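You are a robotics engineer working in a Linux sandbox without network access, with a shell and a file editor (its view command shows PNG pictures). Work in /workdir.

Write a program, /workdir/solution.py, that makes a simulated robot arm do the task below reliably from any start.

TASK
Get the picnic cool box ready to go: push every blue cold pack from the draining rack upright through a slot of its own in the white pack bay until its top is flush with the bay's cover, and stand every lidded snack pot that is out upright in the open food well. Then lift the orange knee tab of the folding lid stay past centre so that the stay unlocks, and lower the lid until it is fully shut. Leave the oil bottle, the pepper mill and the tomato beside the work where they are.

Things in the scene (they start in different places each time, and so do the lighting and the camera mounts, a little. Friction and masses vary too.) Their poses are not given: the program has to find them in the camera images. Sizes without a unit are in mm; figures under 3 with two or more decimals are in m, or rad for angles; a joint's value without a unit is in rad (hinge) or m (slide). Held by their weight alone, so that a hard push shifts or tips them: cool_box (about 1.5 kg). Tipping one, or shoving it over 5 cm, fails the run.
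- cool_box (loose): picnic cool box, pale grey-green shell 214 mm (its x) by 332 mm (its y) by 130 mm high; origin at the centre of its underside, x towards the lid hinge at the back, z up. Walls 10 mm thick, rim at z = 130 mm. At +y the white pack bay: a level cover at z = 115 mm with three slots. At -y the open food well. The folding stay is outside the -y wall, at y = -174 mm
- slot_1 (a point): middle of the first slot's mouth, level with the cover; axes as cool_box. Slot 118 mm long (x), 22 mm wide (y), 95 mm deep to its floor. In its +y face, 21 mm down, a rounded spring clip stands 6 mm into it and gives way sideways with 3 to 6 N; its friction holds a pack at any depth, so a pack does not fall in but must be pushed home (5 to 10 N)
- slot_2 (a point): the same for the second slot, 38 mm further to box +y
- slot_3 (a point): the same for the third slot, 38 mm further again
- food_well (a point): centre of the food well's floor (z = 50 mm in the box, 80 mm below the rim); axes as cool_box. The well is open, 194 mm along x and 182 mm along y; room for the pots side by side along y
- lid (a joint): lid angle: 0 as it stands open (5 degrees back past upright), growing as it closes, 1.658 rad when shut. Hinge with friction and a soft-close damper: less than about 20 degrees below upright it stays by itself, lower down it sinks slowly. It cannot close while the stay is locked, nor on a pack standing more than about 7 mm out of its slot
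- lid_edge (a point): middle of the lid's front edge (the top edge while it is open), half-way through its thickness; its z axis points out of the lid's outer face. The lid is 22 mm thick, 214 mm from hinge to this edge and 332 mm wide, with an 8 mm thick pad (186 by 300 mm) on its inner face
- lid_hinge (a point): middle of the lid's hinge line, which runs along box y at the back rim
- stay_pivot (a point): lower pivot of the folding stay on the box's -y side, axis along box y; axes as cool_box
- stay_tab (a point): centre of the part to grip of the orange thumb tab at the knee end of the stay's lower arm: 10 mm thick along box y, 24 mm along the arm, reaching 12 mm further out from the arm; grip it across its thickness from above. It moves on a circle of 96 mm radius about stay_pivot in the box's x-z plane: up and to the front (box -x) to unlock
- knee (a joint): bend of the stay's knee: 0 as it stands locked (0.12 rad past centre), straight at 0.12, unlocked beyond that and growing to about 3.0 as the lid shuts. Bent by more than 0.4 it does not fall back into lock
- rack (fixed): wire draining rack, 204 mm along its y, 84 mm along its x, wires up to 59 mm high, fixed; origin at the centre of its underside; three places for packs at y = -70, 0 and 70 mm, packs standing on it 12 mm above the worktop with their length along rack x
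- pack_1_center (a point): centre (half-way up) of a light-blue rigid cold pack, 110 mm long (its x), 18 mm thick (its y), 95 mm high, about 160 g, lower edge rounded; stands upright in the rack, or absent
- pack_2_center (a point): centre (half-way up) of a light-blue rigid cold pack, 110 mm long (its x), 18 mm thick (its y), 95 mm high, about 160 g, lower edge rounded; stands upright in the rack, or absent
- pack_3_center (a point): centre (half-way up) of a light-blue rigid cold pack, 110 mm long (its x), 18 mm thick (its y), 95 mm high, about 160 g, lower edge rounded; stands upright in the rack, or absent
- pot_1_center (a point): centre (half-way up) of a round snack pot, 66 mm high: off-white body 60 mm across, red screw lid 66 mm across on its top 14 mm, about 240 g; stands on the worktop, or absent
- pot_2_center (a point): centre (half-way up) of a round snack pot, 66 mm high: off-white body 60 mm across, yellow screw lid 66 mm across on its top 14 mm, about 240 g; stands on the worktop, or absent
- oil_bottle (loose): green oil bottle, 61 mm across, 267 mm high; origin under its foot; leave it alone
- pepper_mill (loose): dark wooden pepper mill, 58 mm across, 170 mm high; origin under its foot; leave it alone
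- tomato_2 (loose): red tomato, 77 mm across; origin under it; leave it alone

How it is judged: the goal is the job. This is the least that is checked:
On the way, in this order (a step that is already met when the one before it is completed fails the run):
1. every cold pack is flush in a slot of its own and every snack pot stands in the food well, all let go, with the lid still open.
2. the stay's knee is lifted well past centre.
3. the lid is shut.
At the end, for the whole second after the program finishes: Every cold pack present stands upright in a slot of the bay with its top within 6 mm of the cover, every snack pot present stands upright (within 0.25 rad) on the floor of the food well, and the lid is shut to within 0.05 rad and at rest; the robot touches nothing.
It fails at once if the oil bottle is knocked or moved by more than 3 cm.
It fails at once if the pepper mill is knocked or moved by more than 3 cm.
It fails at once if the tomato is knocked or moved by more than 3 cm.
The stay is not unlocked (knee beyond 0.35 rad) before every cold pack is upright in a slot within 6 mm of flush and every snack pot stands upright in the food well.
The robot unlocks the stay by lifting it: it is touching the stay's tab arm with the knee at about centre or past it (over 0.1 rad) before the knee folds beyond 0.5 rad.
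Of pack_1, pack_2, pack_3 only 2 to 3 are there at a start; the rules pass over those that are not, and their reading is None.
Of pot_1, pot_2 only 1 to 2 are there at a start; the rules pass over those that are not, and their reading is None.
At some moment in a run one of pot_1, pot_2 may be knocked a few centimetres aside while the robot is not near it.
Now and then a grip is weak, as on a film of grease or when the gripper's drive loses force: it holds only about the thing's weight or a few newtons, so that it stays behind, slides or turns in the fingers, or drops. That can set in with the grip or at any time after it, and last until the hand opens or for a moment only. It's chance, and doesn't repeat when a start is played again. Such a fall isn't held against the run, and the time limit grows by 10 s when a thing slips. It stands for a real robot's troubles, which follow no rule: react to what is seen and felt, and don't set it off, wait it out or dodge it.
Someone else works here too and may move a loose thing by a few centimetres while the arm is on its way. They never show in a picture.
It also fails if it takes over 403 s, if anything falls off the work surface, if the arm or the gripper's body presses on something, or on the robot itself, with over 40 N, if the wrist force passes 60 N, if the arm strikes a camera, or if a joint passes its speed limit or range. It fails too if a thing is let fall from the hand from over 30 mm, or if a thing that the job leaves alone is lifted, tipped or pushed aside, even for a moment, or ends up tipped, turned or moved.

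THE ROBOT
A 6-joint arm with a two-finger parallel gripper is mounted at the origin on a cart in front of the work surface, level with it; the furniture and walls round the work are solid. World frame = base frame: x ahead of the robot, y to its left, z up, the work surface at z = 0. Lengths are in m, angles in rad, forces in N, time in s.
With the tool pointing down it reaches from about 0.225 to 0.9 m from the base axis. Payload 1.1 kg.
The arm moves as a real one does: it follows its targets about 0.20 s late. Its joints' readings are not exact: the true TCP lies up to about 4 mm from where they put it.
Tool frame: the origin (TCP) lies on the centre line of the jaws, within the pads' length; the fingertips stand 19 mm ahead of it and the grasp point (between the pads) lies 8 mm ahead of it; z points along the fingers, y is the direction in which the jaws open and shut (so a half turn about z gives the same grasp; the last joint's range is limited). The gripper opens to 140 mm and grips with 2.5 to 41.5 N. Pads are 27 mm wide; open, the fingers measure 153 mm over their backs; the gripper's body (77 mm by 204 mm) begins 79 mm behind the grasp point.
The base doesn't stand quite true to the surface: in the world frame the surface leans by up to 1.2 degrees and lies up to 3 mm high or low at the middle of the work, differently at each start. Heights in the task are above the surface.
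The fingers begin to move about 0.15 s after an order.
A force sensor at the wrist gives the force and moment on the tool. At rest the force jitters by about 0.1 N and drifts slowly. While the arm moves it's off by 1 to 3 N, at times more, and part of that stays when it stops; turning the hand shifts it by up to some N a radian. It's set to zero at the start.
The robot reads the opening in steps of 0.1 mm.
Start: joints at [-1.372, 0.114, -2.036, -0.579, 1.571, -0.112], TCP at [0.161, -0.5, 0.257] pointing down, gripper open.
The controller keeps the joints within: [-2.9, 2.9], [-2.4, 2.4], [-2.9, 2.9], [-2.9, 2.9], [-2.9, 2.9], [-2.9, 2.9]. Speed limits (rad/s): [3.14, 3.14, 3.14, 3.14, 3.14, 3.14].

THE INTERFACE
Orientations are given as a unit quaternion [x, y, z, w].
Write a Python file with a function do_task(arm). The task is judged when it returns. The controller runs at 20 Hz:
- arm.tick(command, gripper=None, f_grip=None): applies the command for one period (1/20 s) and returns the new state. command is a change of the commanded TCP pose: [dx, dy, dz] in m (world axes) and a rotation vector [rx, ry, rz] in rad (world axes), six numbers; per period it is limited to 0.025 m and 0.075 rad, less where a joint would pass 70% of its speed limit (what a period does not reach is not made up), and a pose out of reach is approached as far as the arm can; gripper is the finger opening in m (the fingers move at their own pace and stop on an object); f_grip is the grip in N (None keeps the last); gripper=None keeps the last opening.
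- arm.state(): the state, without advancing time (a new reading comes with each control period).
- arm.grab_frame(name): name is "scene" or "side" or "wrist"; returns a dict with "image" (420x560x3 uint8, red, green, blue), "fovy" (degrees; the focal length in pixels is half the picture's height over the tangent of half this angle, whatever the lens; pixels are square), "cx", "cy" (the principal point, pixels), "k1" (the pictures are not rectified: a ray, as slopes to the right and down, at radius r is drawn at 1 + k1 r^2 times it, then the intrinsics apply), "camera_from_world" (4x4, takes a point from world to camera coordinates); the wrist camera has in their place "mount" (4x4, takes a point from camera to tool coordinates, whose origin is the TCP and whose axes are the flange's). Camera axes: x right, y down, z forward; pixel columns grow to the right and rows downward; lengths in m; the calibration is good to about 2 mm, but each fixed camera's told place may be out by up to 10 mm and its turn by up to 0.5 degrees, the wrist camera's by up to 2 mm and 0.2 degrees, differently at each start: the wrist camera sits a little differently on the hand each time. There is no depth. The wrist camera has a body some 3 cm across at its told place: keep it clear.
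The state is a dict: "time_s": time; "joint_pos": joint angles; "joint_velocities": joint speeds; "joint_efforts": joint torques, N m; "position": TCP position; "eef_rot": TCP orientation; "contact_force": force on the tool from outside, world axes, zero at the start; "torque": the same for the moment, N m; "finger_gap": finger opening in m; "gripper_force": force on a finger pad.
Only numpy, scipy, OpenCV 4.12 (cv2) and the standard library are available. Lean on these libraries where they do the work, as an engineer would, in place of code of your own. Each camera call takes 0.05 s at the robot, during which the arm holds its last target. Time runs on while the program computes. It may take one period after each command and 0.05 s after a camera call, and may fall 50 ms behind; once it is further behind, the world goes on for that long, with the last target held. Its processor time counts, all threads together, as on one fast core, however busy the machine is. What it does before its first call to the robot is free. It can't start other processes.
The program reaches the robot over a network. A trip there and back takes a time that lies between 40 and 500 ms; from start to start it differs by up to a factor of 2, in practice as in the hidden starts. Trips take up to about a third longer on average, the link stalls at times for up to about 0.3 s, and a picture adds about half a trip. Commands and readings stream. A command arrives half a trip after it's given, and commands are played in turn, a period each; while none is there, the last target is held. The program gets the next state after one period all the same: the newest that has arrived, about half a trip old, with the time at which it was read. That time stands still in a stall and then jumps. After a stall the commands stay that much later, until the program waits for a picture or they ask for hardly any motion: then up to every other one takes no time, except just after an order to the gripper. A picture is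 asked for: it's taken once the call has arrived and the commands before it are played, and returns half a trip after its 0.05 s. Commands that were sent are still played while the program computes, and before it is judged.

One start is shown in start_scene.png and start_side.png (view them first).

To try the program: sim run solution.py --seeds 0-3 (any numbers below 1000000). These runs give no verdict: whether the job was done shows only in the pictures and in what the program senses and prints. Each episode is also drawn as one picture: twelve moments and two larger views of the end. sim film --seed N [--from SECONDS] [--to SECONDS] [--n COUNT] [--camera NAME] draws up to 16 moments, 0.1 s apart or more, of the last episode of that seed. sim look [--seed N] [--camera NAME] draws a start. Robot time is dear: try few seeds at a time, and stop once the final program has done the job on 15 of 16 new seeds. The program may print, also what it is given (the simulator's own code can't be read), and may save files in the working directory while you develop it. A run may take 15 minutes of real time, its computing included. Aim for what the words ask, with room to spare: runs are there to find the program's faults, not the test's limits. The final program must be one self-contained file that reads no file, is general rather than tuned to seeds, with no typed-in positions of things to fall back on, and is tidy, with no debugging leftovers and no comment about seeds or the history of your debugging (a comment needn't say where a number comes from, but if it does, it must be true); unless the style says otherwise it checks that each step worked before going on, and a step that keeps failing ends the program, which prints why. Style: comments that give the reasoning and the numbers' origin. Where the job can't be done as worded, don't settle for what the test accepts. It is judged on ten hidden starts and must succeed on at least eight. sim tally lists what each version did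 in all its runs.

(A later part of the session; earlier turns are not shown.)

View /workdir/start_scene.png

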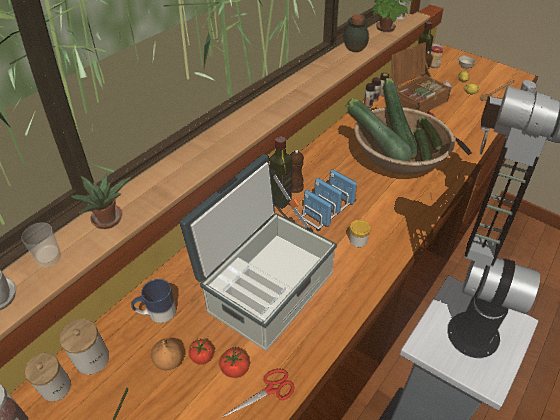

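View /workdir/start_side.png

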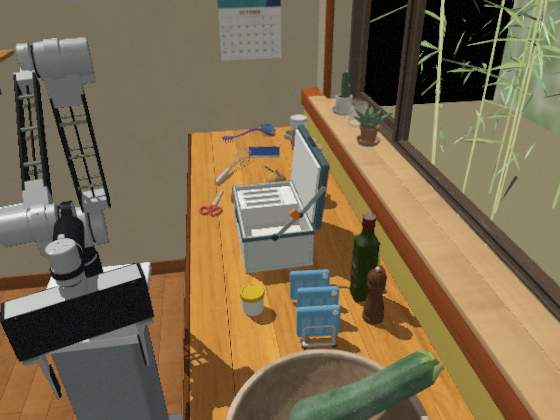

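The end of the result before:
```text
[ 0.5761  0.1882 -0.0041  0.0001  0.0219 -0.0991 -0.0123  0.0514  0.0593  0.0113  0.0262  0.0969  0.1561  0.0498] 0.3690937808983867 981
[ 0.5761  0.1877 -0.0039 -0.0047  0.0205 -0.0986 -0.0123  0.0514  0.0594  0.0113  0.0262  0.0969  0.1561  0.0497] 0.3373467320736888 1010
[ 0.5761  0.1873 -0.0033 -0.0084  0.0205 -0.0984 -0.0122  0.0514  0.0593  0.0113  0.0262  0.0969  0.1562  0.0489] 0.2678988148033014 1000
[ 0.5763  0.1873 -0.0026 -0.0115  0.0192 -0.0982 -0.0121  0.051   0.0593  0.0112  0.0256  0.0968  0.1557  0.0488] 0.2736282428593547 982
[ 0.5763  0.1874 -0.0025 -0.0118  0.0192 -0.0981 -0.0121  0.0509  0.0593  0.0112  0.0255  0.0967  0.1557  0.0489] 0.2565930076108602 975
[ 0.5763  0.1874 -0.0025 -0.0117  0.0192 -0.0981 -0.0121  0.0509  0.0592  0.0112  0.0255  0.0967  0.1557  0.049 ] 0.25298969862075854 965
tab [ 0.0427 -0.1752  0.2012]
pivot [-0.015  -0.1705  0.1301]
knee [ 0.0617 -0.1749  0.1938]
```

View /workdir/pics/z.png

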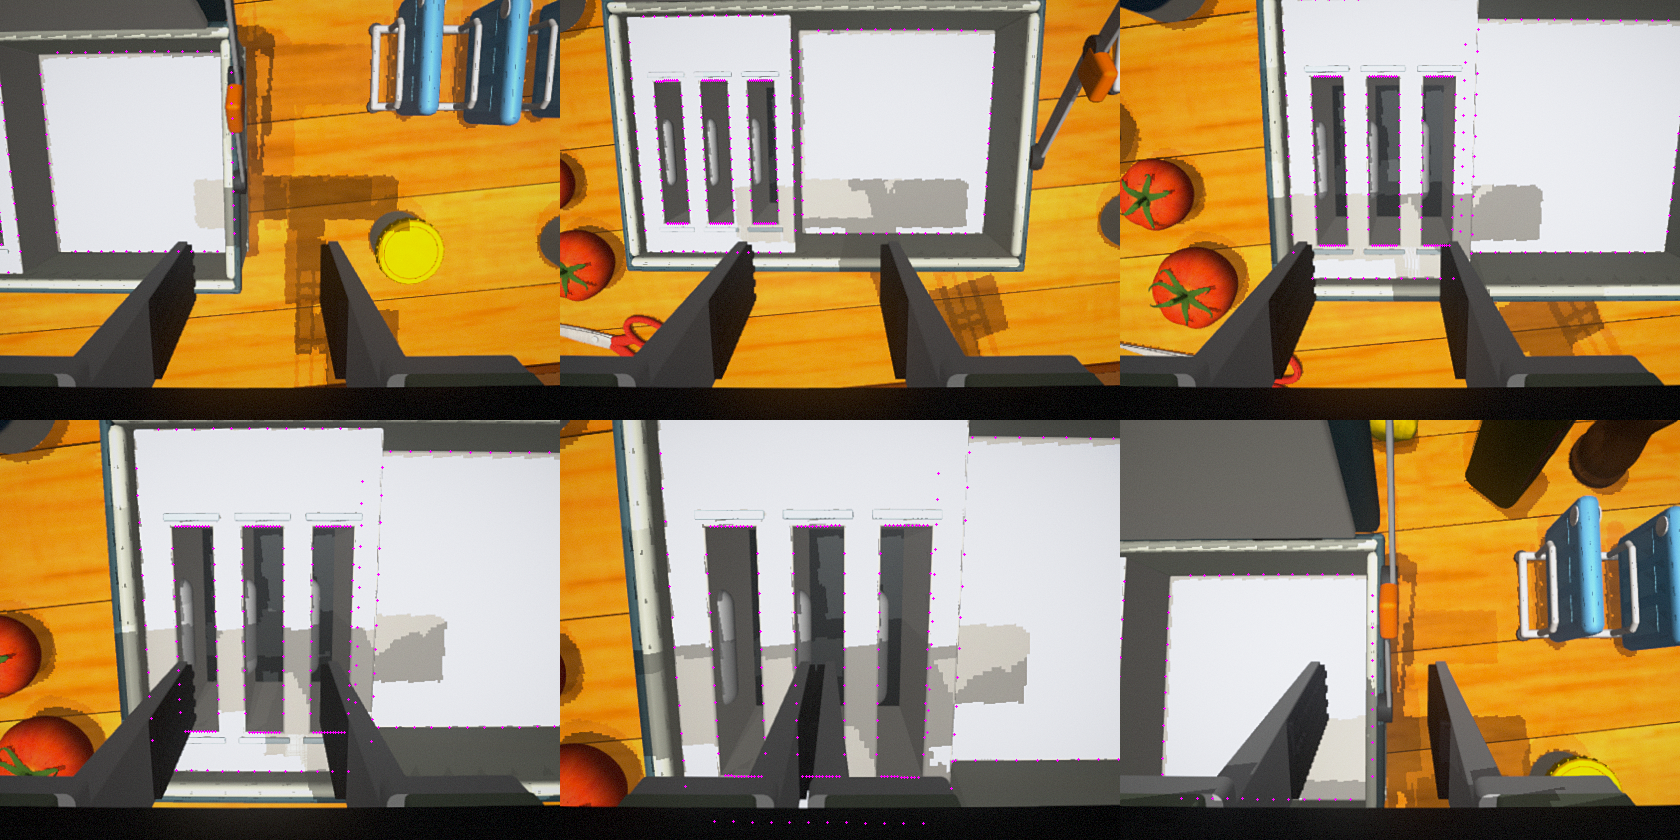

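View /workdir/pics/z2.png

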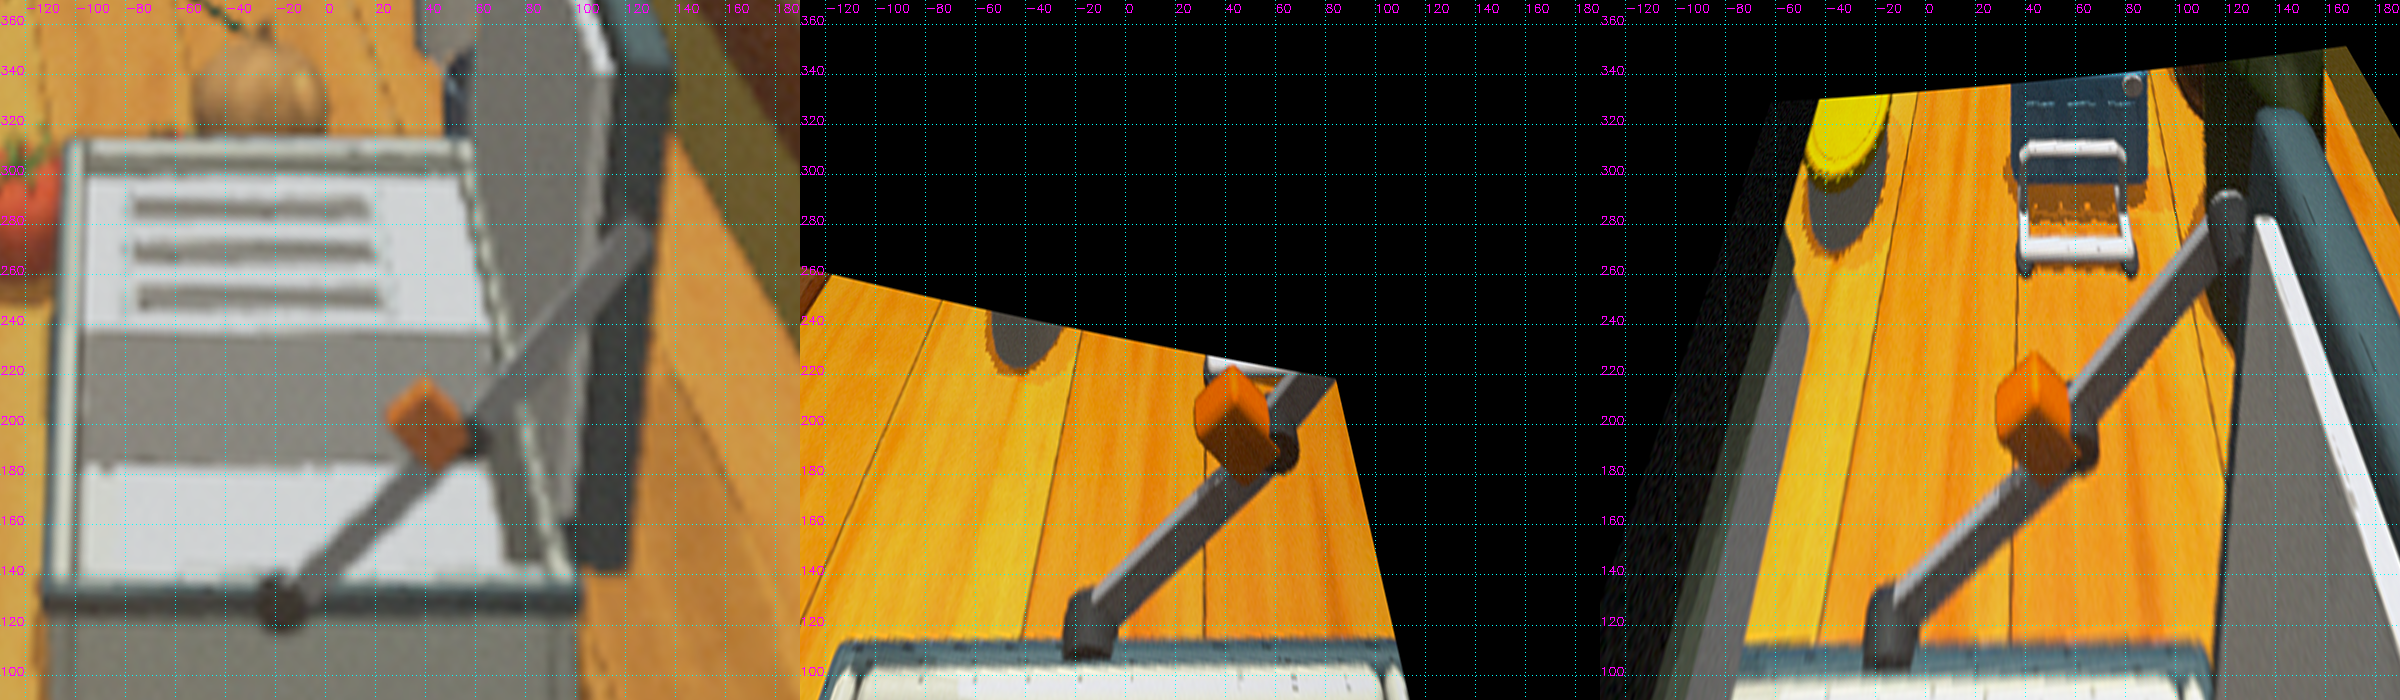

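```bash
cd /workdir; mkdir -p src; cat > src/a_vision.py <<'E'
"""Pack the cool box, unlock its stay and shut its lid."""
import cv2
import numpy as np
from scipy.ndimage import map_coordinates, uniform_filter1d
from scipy.optimize import least_squares
from scipy.spatial.transform import Rotation, Slerp

# ---- Dimensions (m, rad). "Given": from the task text. "Measured": from wrist pictures. ----

# Cool box, in its own frame. Given:
RIM_Z, COVER_Z, FLOOR_Z = 0.130, 0.115, 0.050
INNER_X, INNER_Y = 0.097, 0.156           # half sizes inside the 10 mm walls
BAY_Y = 0.026                             # the 182 mm well ends here
SLOT_HALF = (0.059, 0.011)
HINGE = np.array([0.107, 0.0, RIM_Z])
LID_LENGTH, LID_THICK, LID_SHUT = 0.214, 0.022, 1.658
STAY_Y, TAB_RADIUS, TAB_THICK = -0.174, 0.096, 0.010
# Measured (the 38 mm pitch of the slots is given):
SLOTS = [np.array([-0.012, 0.051 + 0.038 * k, COVER_Z]) for k in range(3)]
PIVOT = np.array([-0.015, STAY_Y, 0.126])
TAB_LOCKED = 0.96                         # the tab's bearing from the pivot, above box +x

# Packs and pots. Given, but for the packs' edge radius, which is measured.
PACK_HALF = np.array([0.055, 0.009, 0.0475])
PACK_EDGE = 0.007
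PACK_RACK_Z = 0.012 + PACK_HALF[2]        # height of a pack's centre in the rack
POT_HEIGHT, POT_BODY_R, POT_LID_R, POT_LID_H = 0.066, 0.030, 0.033, 0.014

# Gripper, in the tool frame. Given:
TIP, GRASP, PAD_HALF, WIDE = 0.019, 0.008, 0.0135, 0.140
REACH = (0.225, 0.9)

X, Y, Z = np.eye(3)


class Failed(Exception):
    """A step that could not be made to work; the message says why."""


# ---- Rigid transforms, as 4x4 matrices ----

def pose(position=(0, 0, 0), rotation=None):
    T = np.eye(4)
    T[:3, 3] = position
    if rotation is not None:
        T[:3, :3] = rotation.as_matrix()
    return T


def turn(axis, angle):
    return Rotation.from_rotvec(axis * angle)


def rotation_of(T):
    return Rotation.from_matrix(T[:3, :3])


def apply(T, points):
    return np.asarray(points) @ T[:3, :3].T + T[:3, 3]


inv = np.linalg.inv


def nudged(T, step):
    """T moved by step[:3] and turned by the rotation vector step[3:], in its own axes."""
    return T @ pose(step[:3], Rotation.from_rotvec(step[3:]))


def raised(T, height):
    return pose(Z * height) @ T


def hand(position, yaw=0.0, tilt=0.0):
    """Tool pose pointing down; at yaw 0 the jaws move along y and the camera is at +x.
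    A positive tilt leans the hand back, away from its camera side, about the jaw axis."""
    return pose(position, turn(Z, yaw) * turn(Y, -tilt) * turn(X, np.pi))


def yaw_of(T):
    return np.arctan2(T[1, 0], T[0, 0])


def lean_of(T):
    """Angle between a frame's z axis and its parent's."""
    return np.arccos(np.clip(T[2, 2], -1, 1))


# ---- Pictures ----

class View:
    """One picture with its calibration; `hidden` marks what the hand covers."""

    def __init__(self, frame, tool, gap):
        self.image = frame["image"]
        self.size = self.image.shape[:2]
        self.focal = self.size[0] / 2 / np.tan(np.radians(frame["fovy"]) / 2)
        self.centre = np.array([frame["cx"], frame["cy"]])
        self.k1 = frame["k1"]
        self.tool = tool
        self.pose = tool @ frame["mount"] if "mount" in frame else inv(frame["camera_from_world"])
        self.origin = self.pose[:3, 3]
        self.from_world = inv(self.pose)
        self.hidden = np.ones(self.size, np.uint8)
        self.hidden[2:-2, 2:-2] = 0
        if "mount" in frame:
            self.hidden[385:] = 1         # the gripper's body fills these rows
        # The fingers taper from 7 mm at the tip; all has 2 mm added for the mount's error.
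        for side in (-1, 1):
            finger = [(x, side * (gap / 2 + y), z) for x in (-0.016, 0.016)
                      for z, back in ((TIP + 0.002, 0.009), (-0.07, 0.018)) for y in (-0.002, back)]
            carriage = [(x, side * (gap / 2 + y), z) for x in (-0.016, 0.016)
                        for z in (-0.058, -0.07) for y in (-0.002, 0.045)]
            for part in (finger, carriage):
                self.hidden |= self.silhouette(apply(tool, part))

    def project(self, points):
        c = apply(self.from_world, points)
        slope = c[..., :2] / np.maximum(c[..., 2:], 1e-3)
        # The distortion law folds back far outside the picture, so it is capped there.
        r2 = np.minimum((slope ** 2).sum(-1, keepdims=True), 1.0)
        return self.centre + self.focal * slope * (1 + self.k1 * r2)

    def rays(self, pixels):
        slope = (np.asarray(pixels, float).reshape(-1, 1, 2) - self.centre) / self.focal
        slope = cv2.undistortPoints(slope, np.eye(3), np.array([self.k1, 0, 0, 0]))[:, 0]
        return np.c_[slope, np.ones(len(slope))] @ self.pose[:3, :3].T

    def on_plane(self, pixels, frame, level, axis=2):
        """Where the pixels' rays meet a coordinate plane of `frame`, in that frame."""
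        origin, rays = apply(inv(frame), self.origin), self.rays(pixels) @ frame[:3, :3]
        return origin + rays * ((level - origin[axis]) / rays[:, axis:axis + 1])

    def silhouette(self, points):
        mask = np.zeros(self.size, np.uint8)
        corners = np.clip(self.project(points), -5000, 5000).round().astype(np.int32)
        return cv2.fillConvexPoly(mask, cv2.convexHull(corners), 1)

    def sample(self, channel, points):
        """A picture channel at world points; 0 outside the picture."""
        uv = self.project(points)
        return map_coordinates(channel, [uv[..., 1], uv[..., 0]], output=np.float32, order=1)

    def colour(self, name):
        """Mask of a colour, by ratios between the channels so that shade does not matter."""
        r, g, b = cv2.split(cv2.GaussianBlur(self.image.astype(np.float32), (0, 0), 0.7))
        if name == "blue":
            mask = (b - r > 0.27 * b + 8) & (b > g) & (g > r)
        elif name == "red":
            mask = (g < 0.33 * r) & (b < 0.33 * r) & (g - b < 0.12 * r) & (r > 60)
        elif name == "yellow":
            mask = (g > 0.80 * r) & (g < 1.1 * r) & (b < 0.45 * g) & (r > 90)
        elif name == "orange":
            mask = (g > 0.3 * r) & (g < 0.65 * r) & (b < 0.4 * r) & (r > 80)
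        else:
            top, bottom = self.image.max(2), self.image.min(2)
            mask = (bottom > 0.7 * top) & (top > 55)
        return mask.astype(np.uint8)


def blobs(mask, min_area):
    count, labels, stats, _ = cv2.connectedComponentsWithStats(mask)
    return [(labels == k).astype(np.uint8) for k in range(1, count)
            if stats[k, cv2.CC_STAT_AREA] >= min_area]


def middle(mask):
    return np.argwhere(mask).mean(0)[::-1]


def grid(xs, ys, z):
    x, y = np.meshgrid(xs, ys)
    return np.dstack([x, y, np.full_like(x, z)])


# ---- Finding the box: its white cover and floor against the darker slots and walls ----

def box_edges():
    """Points about 3 mm apart on those edges, with normals from the white to the dark side."""
    rectangles = [(s[0] - SLOT_HALF[0], s[0] + SLOT_HALF[0], s[1] - SLOT_HALF[1],
                   s[1] + SLOT_HALF[1], COVER_Z, -1) for s in SLOTS]
    rectangles += [(-INNER_X, INNER_X, BAY_Y, INNER_Y, COVER_Z, 1),
                   (-INNER_X, INNER_X, -INNER_Y, BAY_Y, FLOOR_Z, 1)]
    rows = []
    for x0, x1, y0, y1, z, sign in rectangles:
        for x in np.arange(x0 + 0.004, x1 - 0.003, 0.003):
            rows += [(x, y0, z, 0, -sign, 0), (x, y1, z, 0, sign, 0)]
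        for y in np.arange(y0 + 0.004, y1 - 0.003, 0.003):
            rows += [(x0, y, z, -sign, 0, 0), (x1, y, z, sign, 0, 0)]
    return np.hsplit(np.array(rows), 2)


EDGE_POINTS, EDGE_NORMALS = box_edges()


def whiteness(view):
    """The darkest channel: high on white only, low on wood, packs and grey alike."""
    return cv2.GaussianBlur(view.image.min(2).astype(np.float32), (0, 0), 0.7)


def search_box(view, frame, half_x, half_y, half_yaw):
    """Best match of the box's edges within a range round `frame`, good to a few mm.
    The picture is rectified onto the cover's and the floor's plane and its gradients there are
    correlated with the edge normals, so no first guess is needed within the range."""
    cell, half = 0.002, 100               # the template's 100 cells cover the box's half diagonal
    nx, ny = round(half_x / cell), round(half_y / cell)
    xs, ys = np.arange(-nx - half, nx + half + 1) * cell, np.arange(-ny - half, ny + half + 1) * cell
    white, layers = whiteness(view), []
    for z in (COVER_Z, FLOOR_Z):
        points = apply(frame, grid(xs, ys, z))
        flat = cv2.GaussianBlur(view.sample(white, points), (0, 0), 1.0)
        clear = cv2.erode(view.sample(1 - view.hidden, points), np.ones((5, 5)))
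        for axis, slope in enumerate(np.gradient(flat)[::-1]):
            layers.append((z, axis, -np.tanh(slope / 15) * clear))
    best = (-np.inf, None)
    for yaw in np.arange(-half_yaw, half_yaw + 1e-6, 0.025):
        spin = turn(Z, yaw)
        cells = np.round(spin.apply(EDGE_POINTS)[:, :2] / cell).astype(int) + half
        normals, score = spin.apply(EDGE_NORMALS), 0
        for z, axis, layer in layers:
            template, here = np.zeros((2 * half + 1,) * 2, np.float32), EDGE_POINTS[:, 2] == z
            template[cells[here, 1], cells[here, 0]] = normals[here, axis]
            score = score + cv2.matchTemplate(layer, template, cv2.TM_CCORR)
        _, top, _, (col, row) = cv2.minMaxLoc(score)
        if top > best[0]:
            best = (top, frame @ pose(((col - nx) * cell, (row - ny) * cell, 0), spin))
    return best[1]


def visible_edges(view, box):
    """Which edge points the walls and the bay leave in sight, with something dark beside them."""
    eye = apply(inv(box), view.origin)

    def crossing(z):
        return EDGE_POINTS + (eye - EDGE_POINTS) * (z - EDGE_POINTS[:, 2:]) / (eye[2] - EDGE_POINTS[:, 2:])

    seen = (np.abs(crossing(RIM_Z)[:, :2]) < (INNER_X - 0.001, INNER_Y - 0.001)).all(1)
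    seen &= (EDGE_POINTS[:, 2] == COVER_Z) | (crossing(COVER_Z)[:, 1] < BAY_Y - 0.002)
    return seen & ((EDGE_POINTS[:, 1] != BAY_Y) | (eye[1] < BAY_Y - 0.02))


def fit_box(views, box, spread):
    """Refine the box's pose on its edges; `spread` is the prior's deviation for each of the six
    freedoms. Returns the pose and the share of the edges in sight that were matched."""
    prior, step = box, np.zeros(6)
    whites = [whiteness(v) for v in views]
    # Edges next to the fingers, a pack or a pot's lid belong to those, not to the box.
    clears = [1 - cv2.dilate(v.hidden | v.colour("blue") | v.colour("red") | v.colour("yellow"),
                             np.ones((7, 7))) for v in views]
    for reach in (10, 5, 2.5):            # pixels searched to either side of each edge
        offsets, matches, expected = np.arange(-reach - 1, reach + 1.1, 0.25), [], 0
        points, normals = apply(box, EDGE_POINTS), EDGE_NORMALS @ box[:3, :3].T
        for view, white, clear in zip(views, whites, clears):
            uv = view.project(points)
            along = view.project(points + 1e-3 * np.cross(normals, box[:3, 2])) - uv
            across = along[:, ::-1] * (1, -1) / np.linalg.norm(along, axis=1, keepdims=True)
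            across *= np.sign((across * (view.project(points + 1e-3 * normals) - uv)).sum(1))[:, None]
            line = uv[:, None] + across[:, None] * offsets[:, None]
            profile = map_coordinates(white, [line[..., 1], line[..., 0]], order=1)
            drop = profile[:, :-8] - profile[:, 8:]       # over 2 px
            peak = drop.argmax(1)
            seen = visible_edges(view, box) & (view.sample(clear, points) > 0.99)
            ok = seen & (drop.max(1) > 20) & (peak > 0) & (peak < drop.shape[1] - 1)
            matches.append((view, ok, (uv + across * offsets[peak + 4, None])[ok], across[ok]))
            expected += seen.sum()

        def residuals(s):
            moved = apply(nudged(prior, s), EDGE_POINTS)
            miss = np.concatenate([((v.project(moved[ok]) - found) * n).sum(1)
                                   for v, ok, found, n in matches])
            # Outliers (shadows, clips) saturate; the prior stays quadratic.
            scale = reach / 4
            return np.r_[np.sign(miss) * scale * np.sqrt(np.log1p((miss / scale) ** 2)), s / spread]

        result = least_squares(residuals, step, x_scale=0.01, max_nfev=15)
        step, box = result.x, nudged(prior, result.x)
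    matched = (np.abs(result.fun[:-6]) < 0.7).sum()       # 0.7 here is a miss of 1 px
    return box, matched / max(expected, 100)


# ---- Finding packs and pots: convex shapes fitted to the outline of their colour ----

def pack_support(normals):
    """How far a pack reaches from its centre along unit directions (a box with rounded edges)."""
    return np.abs(normals) @ (PACK_HALF - PACK_EDGE) + PACK_EDGE


def lid_support(normals):
    """The same for a pot's coloured lid, from the pot's centre."""
    return (POT_LID_R * np.hypot(normals[:, 0], normals[:, 1]) + POT_LID_H / 2 * np.abs(normals[:, 2])
            + (POT_HEIGHT - POT_LID_H) / 2 * normals[:, 2])


PACK_CORNERS = np.array([(x, y, z) for x in (-1, 1) for y in (-1, 1) for z in (-1, 1)]) * PACK_HALF
LID_CORNERS = np.array([(POT_LID_R * np.cos(a), POT_LID_R * np.sin(a), POT_HEIGHT / 2 - z)
                        for a in np.arange(24) * np.pi / 12 for z in (0, POT_LID_H)])


def outline_planes(view, mask):
    """Planes through the camera that touch the masked thing, one for each side of the mask's
    convex hull: outward normals, weights, and whether the side is only where the view is cut."""
    hull = cv2.convexHull(cv2.findNonZero(mask))
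    hull = cv2.approxPolyDP(hull, 0.6, True)[:, 0]
    after = np.roll(hull, -1, axis=0)
    normals = np.cross(view.rays(hull), view.rays(after))
    normals /= np.linalg.norm(normals, axis=1, keepdims=True) + 1e-12
    normals *= -np.sign(normals @ view.rays(middle(mask))[0])[:, None]
    near_cut = cv2.dilate(view.hidden, np.ones((5, 5)))
    cut = near_cut[hull[:, 1], hull[:, 0]] & near_cut[after[:, 1], after[:, 0]]
    return normals, np.sqrt(np.linalg.norm(after - hull, axis=1) / 10), cut > 0


def fit_shape(sightings, support, guess, spread):
    """Pose at which a convex shape touches the outline planes of (view, mask) pairs.
    Returns it with the mean miss in pixels."""
    planes = [(view, *outline_planes(view, mask)) for view, mask in sightings]
    weight = np.concatenate([p[2] for p in planes])

    def misses(s):
        T, out = nudged(guess, s), []
        for view, normals, _, cut in planes:
            offset = T[:3, 3] - view.origin
            beyond = (normals @ offset + support(normals @ T[:3, :3])) * view.focal / np.linalg.norm(offset)
            beyond -= 0.5                 # the hull runs through the middle of the outer pixels
            out.append(np.where(cut, np.minimum(beyond, 0), beyond))
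        return np.concatenate(out)

    def residuals(s):
        miss = misses(s)
        return np.r_[weight * miss / (1 + miss ** 2) ** 0.25, s / spread]

    step = least_squares(residuals, np.zeros(6), x_scale=spread, max_nfev=25).x
    return nudged(guess, step), np.average(np.abs(misses(step)), weights=weight ** 2)


def mask_near(view, colour, points, margin):
    """The blobs of a colour that lie mostly within `margin` pixels of the points' outline."""
    zone = cv2.dilate(view.silhouette(points), np.ones((2 * margin + 1,) * 2))
    parts = [b for b in blobs(cv2.morphologyEx(view.colour(colour), cv2.MORPH_OPEN, np.ones((3, 3))), 25)
             if (b & zone).sum() > 0.5 * b.sum()]
    return sum(parts) if parts else None


def fit_pack(views, guess, spread, margin=12):
    """A pack's pose near `guess` and the fit's miss in pixels; (None, inf) if none is there."""
    sightings = [(v, mask_near(v, "blue", apply(guess, PACK_CORNERS), margin)) for v in views]
    sightings = [(v, mask) for v, mask in sightings if mask is not None]
    return fit_shape(sightings, pack_support, guess, spread) if sightings else (None, np.inf)
E
cat > t0.py <<'E'
import sys; sys.path.insert(0,'src')
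from a_vision import *
import pickle,glob,time
np.set_printoptions(precision=4,suppress=True,linewidth=150)
def mk(f,s): return View(f,pose(s['position'],Rotation.from_quat(s['eef_rot'])),s['finger_gap'])
def ov(v):
    im=v.image[:,:,::-1].copy()//2
    for n,c in (('blue',(255,100,0)),('red',(0,0,255)),('yellow',(0,255,255))): im[v.colour(n)>0]=c
    cv2.drawContours(im,cv2.findContours(v.hidden,cv2.RETR_LIST,1)[0],-1,(0,255,0))
    return im
if __name__=='__main__':
  o=[]
  for fn in sorted(glob.glob('d/p0_*')):
    s,F=pickle.load(open(fn,'rb')); v=mk(F['scene'],s); t=time.process_time()
    b=search_box(v,pose((.56,0,0)),.3,.6,.5); print(b[:3,3],yaw_of(b),time.process_time()-t)
    o.append(np.vstack([ov(v)[100:],ov(mk(F['side'],s))[100:]]))
  cv2.imwrite('pics/z.png',np.vstack([np.hstack(o[:3]),np.hstack(o[3:])]))
  L,F=pickle.load(open('d/p1.pkl','rb')); V=[mk(f,f['st']) for f in F]
  b=search_box(V[0],pose((.56,0,0)),.3,.6,.5)
  for idx in ([12],[12,13],[11,12,13],[14],[17],[21]):
    t=time.process_time(); b1=search_box(V[idx[0]],b,.05,.05,.2); b2,q=fit_box([V[i] for i in idx],b1,np.array([.01,.01,.01,.03,.03,.05])); print(idx,b1[:3,3],b2[:3,3],rotation_of(b2).as_rotvec(),q,time.process_time()-t)
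  for i in (5,6,7,8):
    for m in blobs(V[i].colour('blue'),500):
      p=V[i].on_plane(middle(m),np.eye(4),.09)[0];g=pose((p[0],p[1],.056),turn(Z,-.1))
      T,e=fit_shape([(V[i],m)],pack_support,g,np.array([.02,.02,.01,.02,.005,.3]));print(i,T[:3,3],rotation_of(T).as_rotvec(),e)
  o=[ov(V[i]) for i in (3,4,7,8,17,21)];cv2.imwrite('pics/z2.png',np.vstack([np.hstack(o[:3]),np.hstack(o[3:])]))
E
python3 t0.py
```

```text
[0.564 0.22  0.   ] 0.10000000000000052 1.818585799
[0.55  0.182 0.   ] 0.025000000000000463 1.5677140559999998
[0.558 0.176 0.   ] -0.12499999999999968 1.586594677
[0.546 0.196 0.   ] -0.09999999999999964 1.572516073
[0.576 0.19  0.   ] -0.09999999999999964 1.7443919660000002
[0.582 0.202 0.   ] -0.04999999999999959 1.8990011840000012
[12] [0.5778 0.1878 0.    ] [ 0.5761  0.1877 -0.0037] [-0.0087  0.0172 -0.0987] 0.9583333333333334 0.9283329330000001
[12, 13] [0.5778 0.1878 0.    ] [ 0.5764  0.1877 -0.0037] [-0.0086  0.0159 -0.0981] 0.9311885612153709 1.0419090030000007
[11, 12, 13] [0.5758 0.188  0.    ] [ 0.5762  0.1877 -0.0037] [-0.009   0.0174 -0.0982] 0.8946171341925702 1.1429763619999989
[14] [0.5758 0.188  0.    ] [ 0.5764  0.1883 -0.0039] [-0.0013  0.0194 -0.097 ] 0.8994708994708994 1.2117403760000016
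[17] [0.5798 0.1876 0.    ] [ 0.5764  0.1883 -0.0035] [-0.0016  0.0197 -0.0984] 0.8091603053435115 1.273277973999999
[21] [0.5776 0.1858 0.    ] [ 0.5763  0.1867 -0.0042] [-0.0106  0.0181 -0.1012] 0.9379652605459057 0.8829360930000014
5 [ 0.6377 -0.1401  0.0448] [ 0.0787 -0.0061 -0.111 ] 0.7438997994998516
5 [ 0.623  -0.2858  0.0559] [-0.0004  0.     -0.0849] 5.125448437118309
5 [ 0.6216 -0.2133  0.0458] [ 0.0272 -0.0012 -0.096 ] 0.4195762271078236
6 [ 0.6354 -0.1384  0.0465] [ 0.0916 -0.0062 -0.1084] 1.2323608255777168
6 [ 0.6144 -0.2942  0.0406] [-0.152   0.0073 -0.0976] 1.3926697753736106
6 [ 0.6222 -0.2141  0.0555] [ 0.0006 -0.     -0.0917] 1.3807530239383283
7 [ 0.6355 -0.1324  0.0247] [ 0.0568 -0.0017 -0.1058] 0.7638468163826352
7 [ 0.6206 -0.2855  0.0557] [-0.0007  0.     -0.0918] 8.173034545217403
7 [ 0.6161 -0.2129  0.0416] [ 0.0002  0.0006 -0.0916] 0.6074396954659896
8 [ 0.6357 -0.13    0.0172] [ 0.0411 -0.0003 -0.1955] 0.815917578461621
8 [ 0.6091 -0.288   0.051 ] [-0.0089  0.0006 -0.0901] 7.197021718491122
8 [ 0.6137 -0.212   0.0422] [ 0.0023  0.0004 -0.0834] 0.6342308823590702
```

View /workdir/pics/z.png

View /workdir/pics/z2.png

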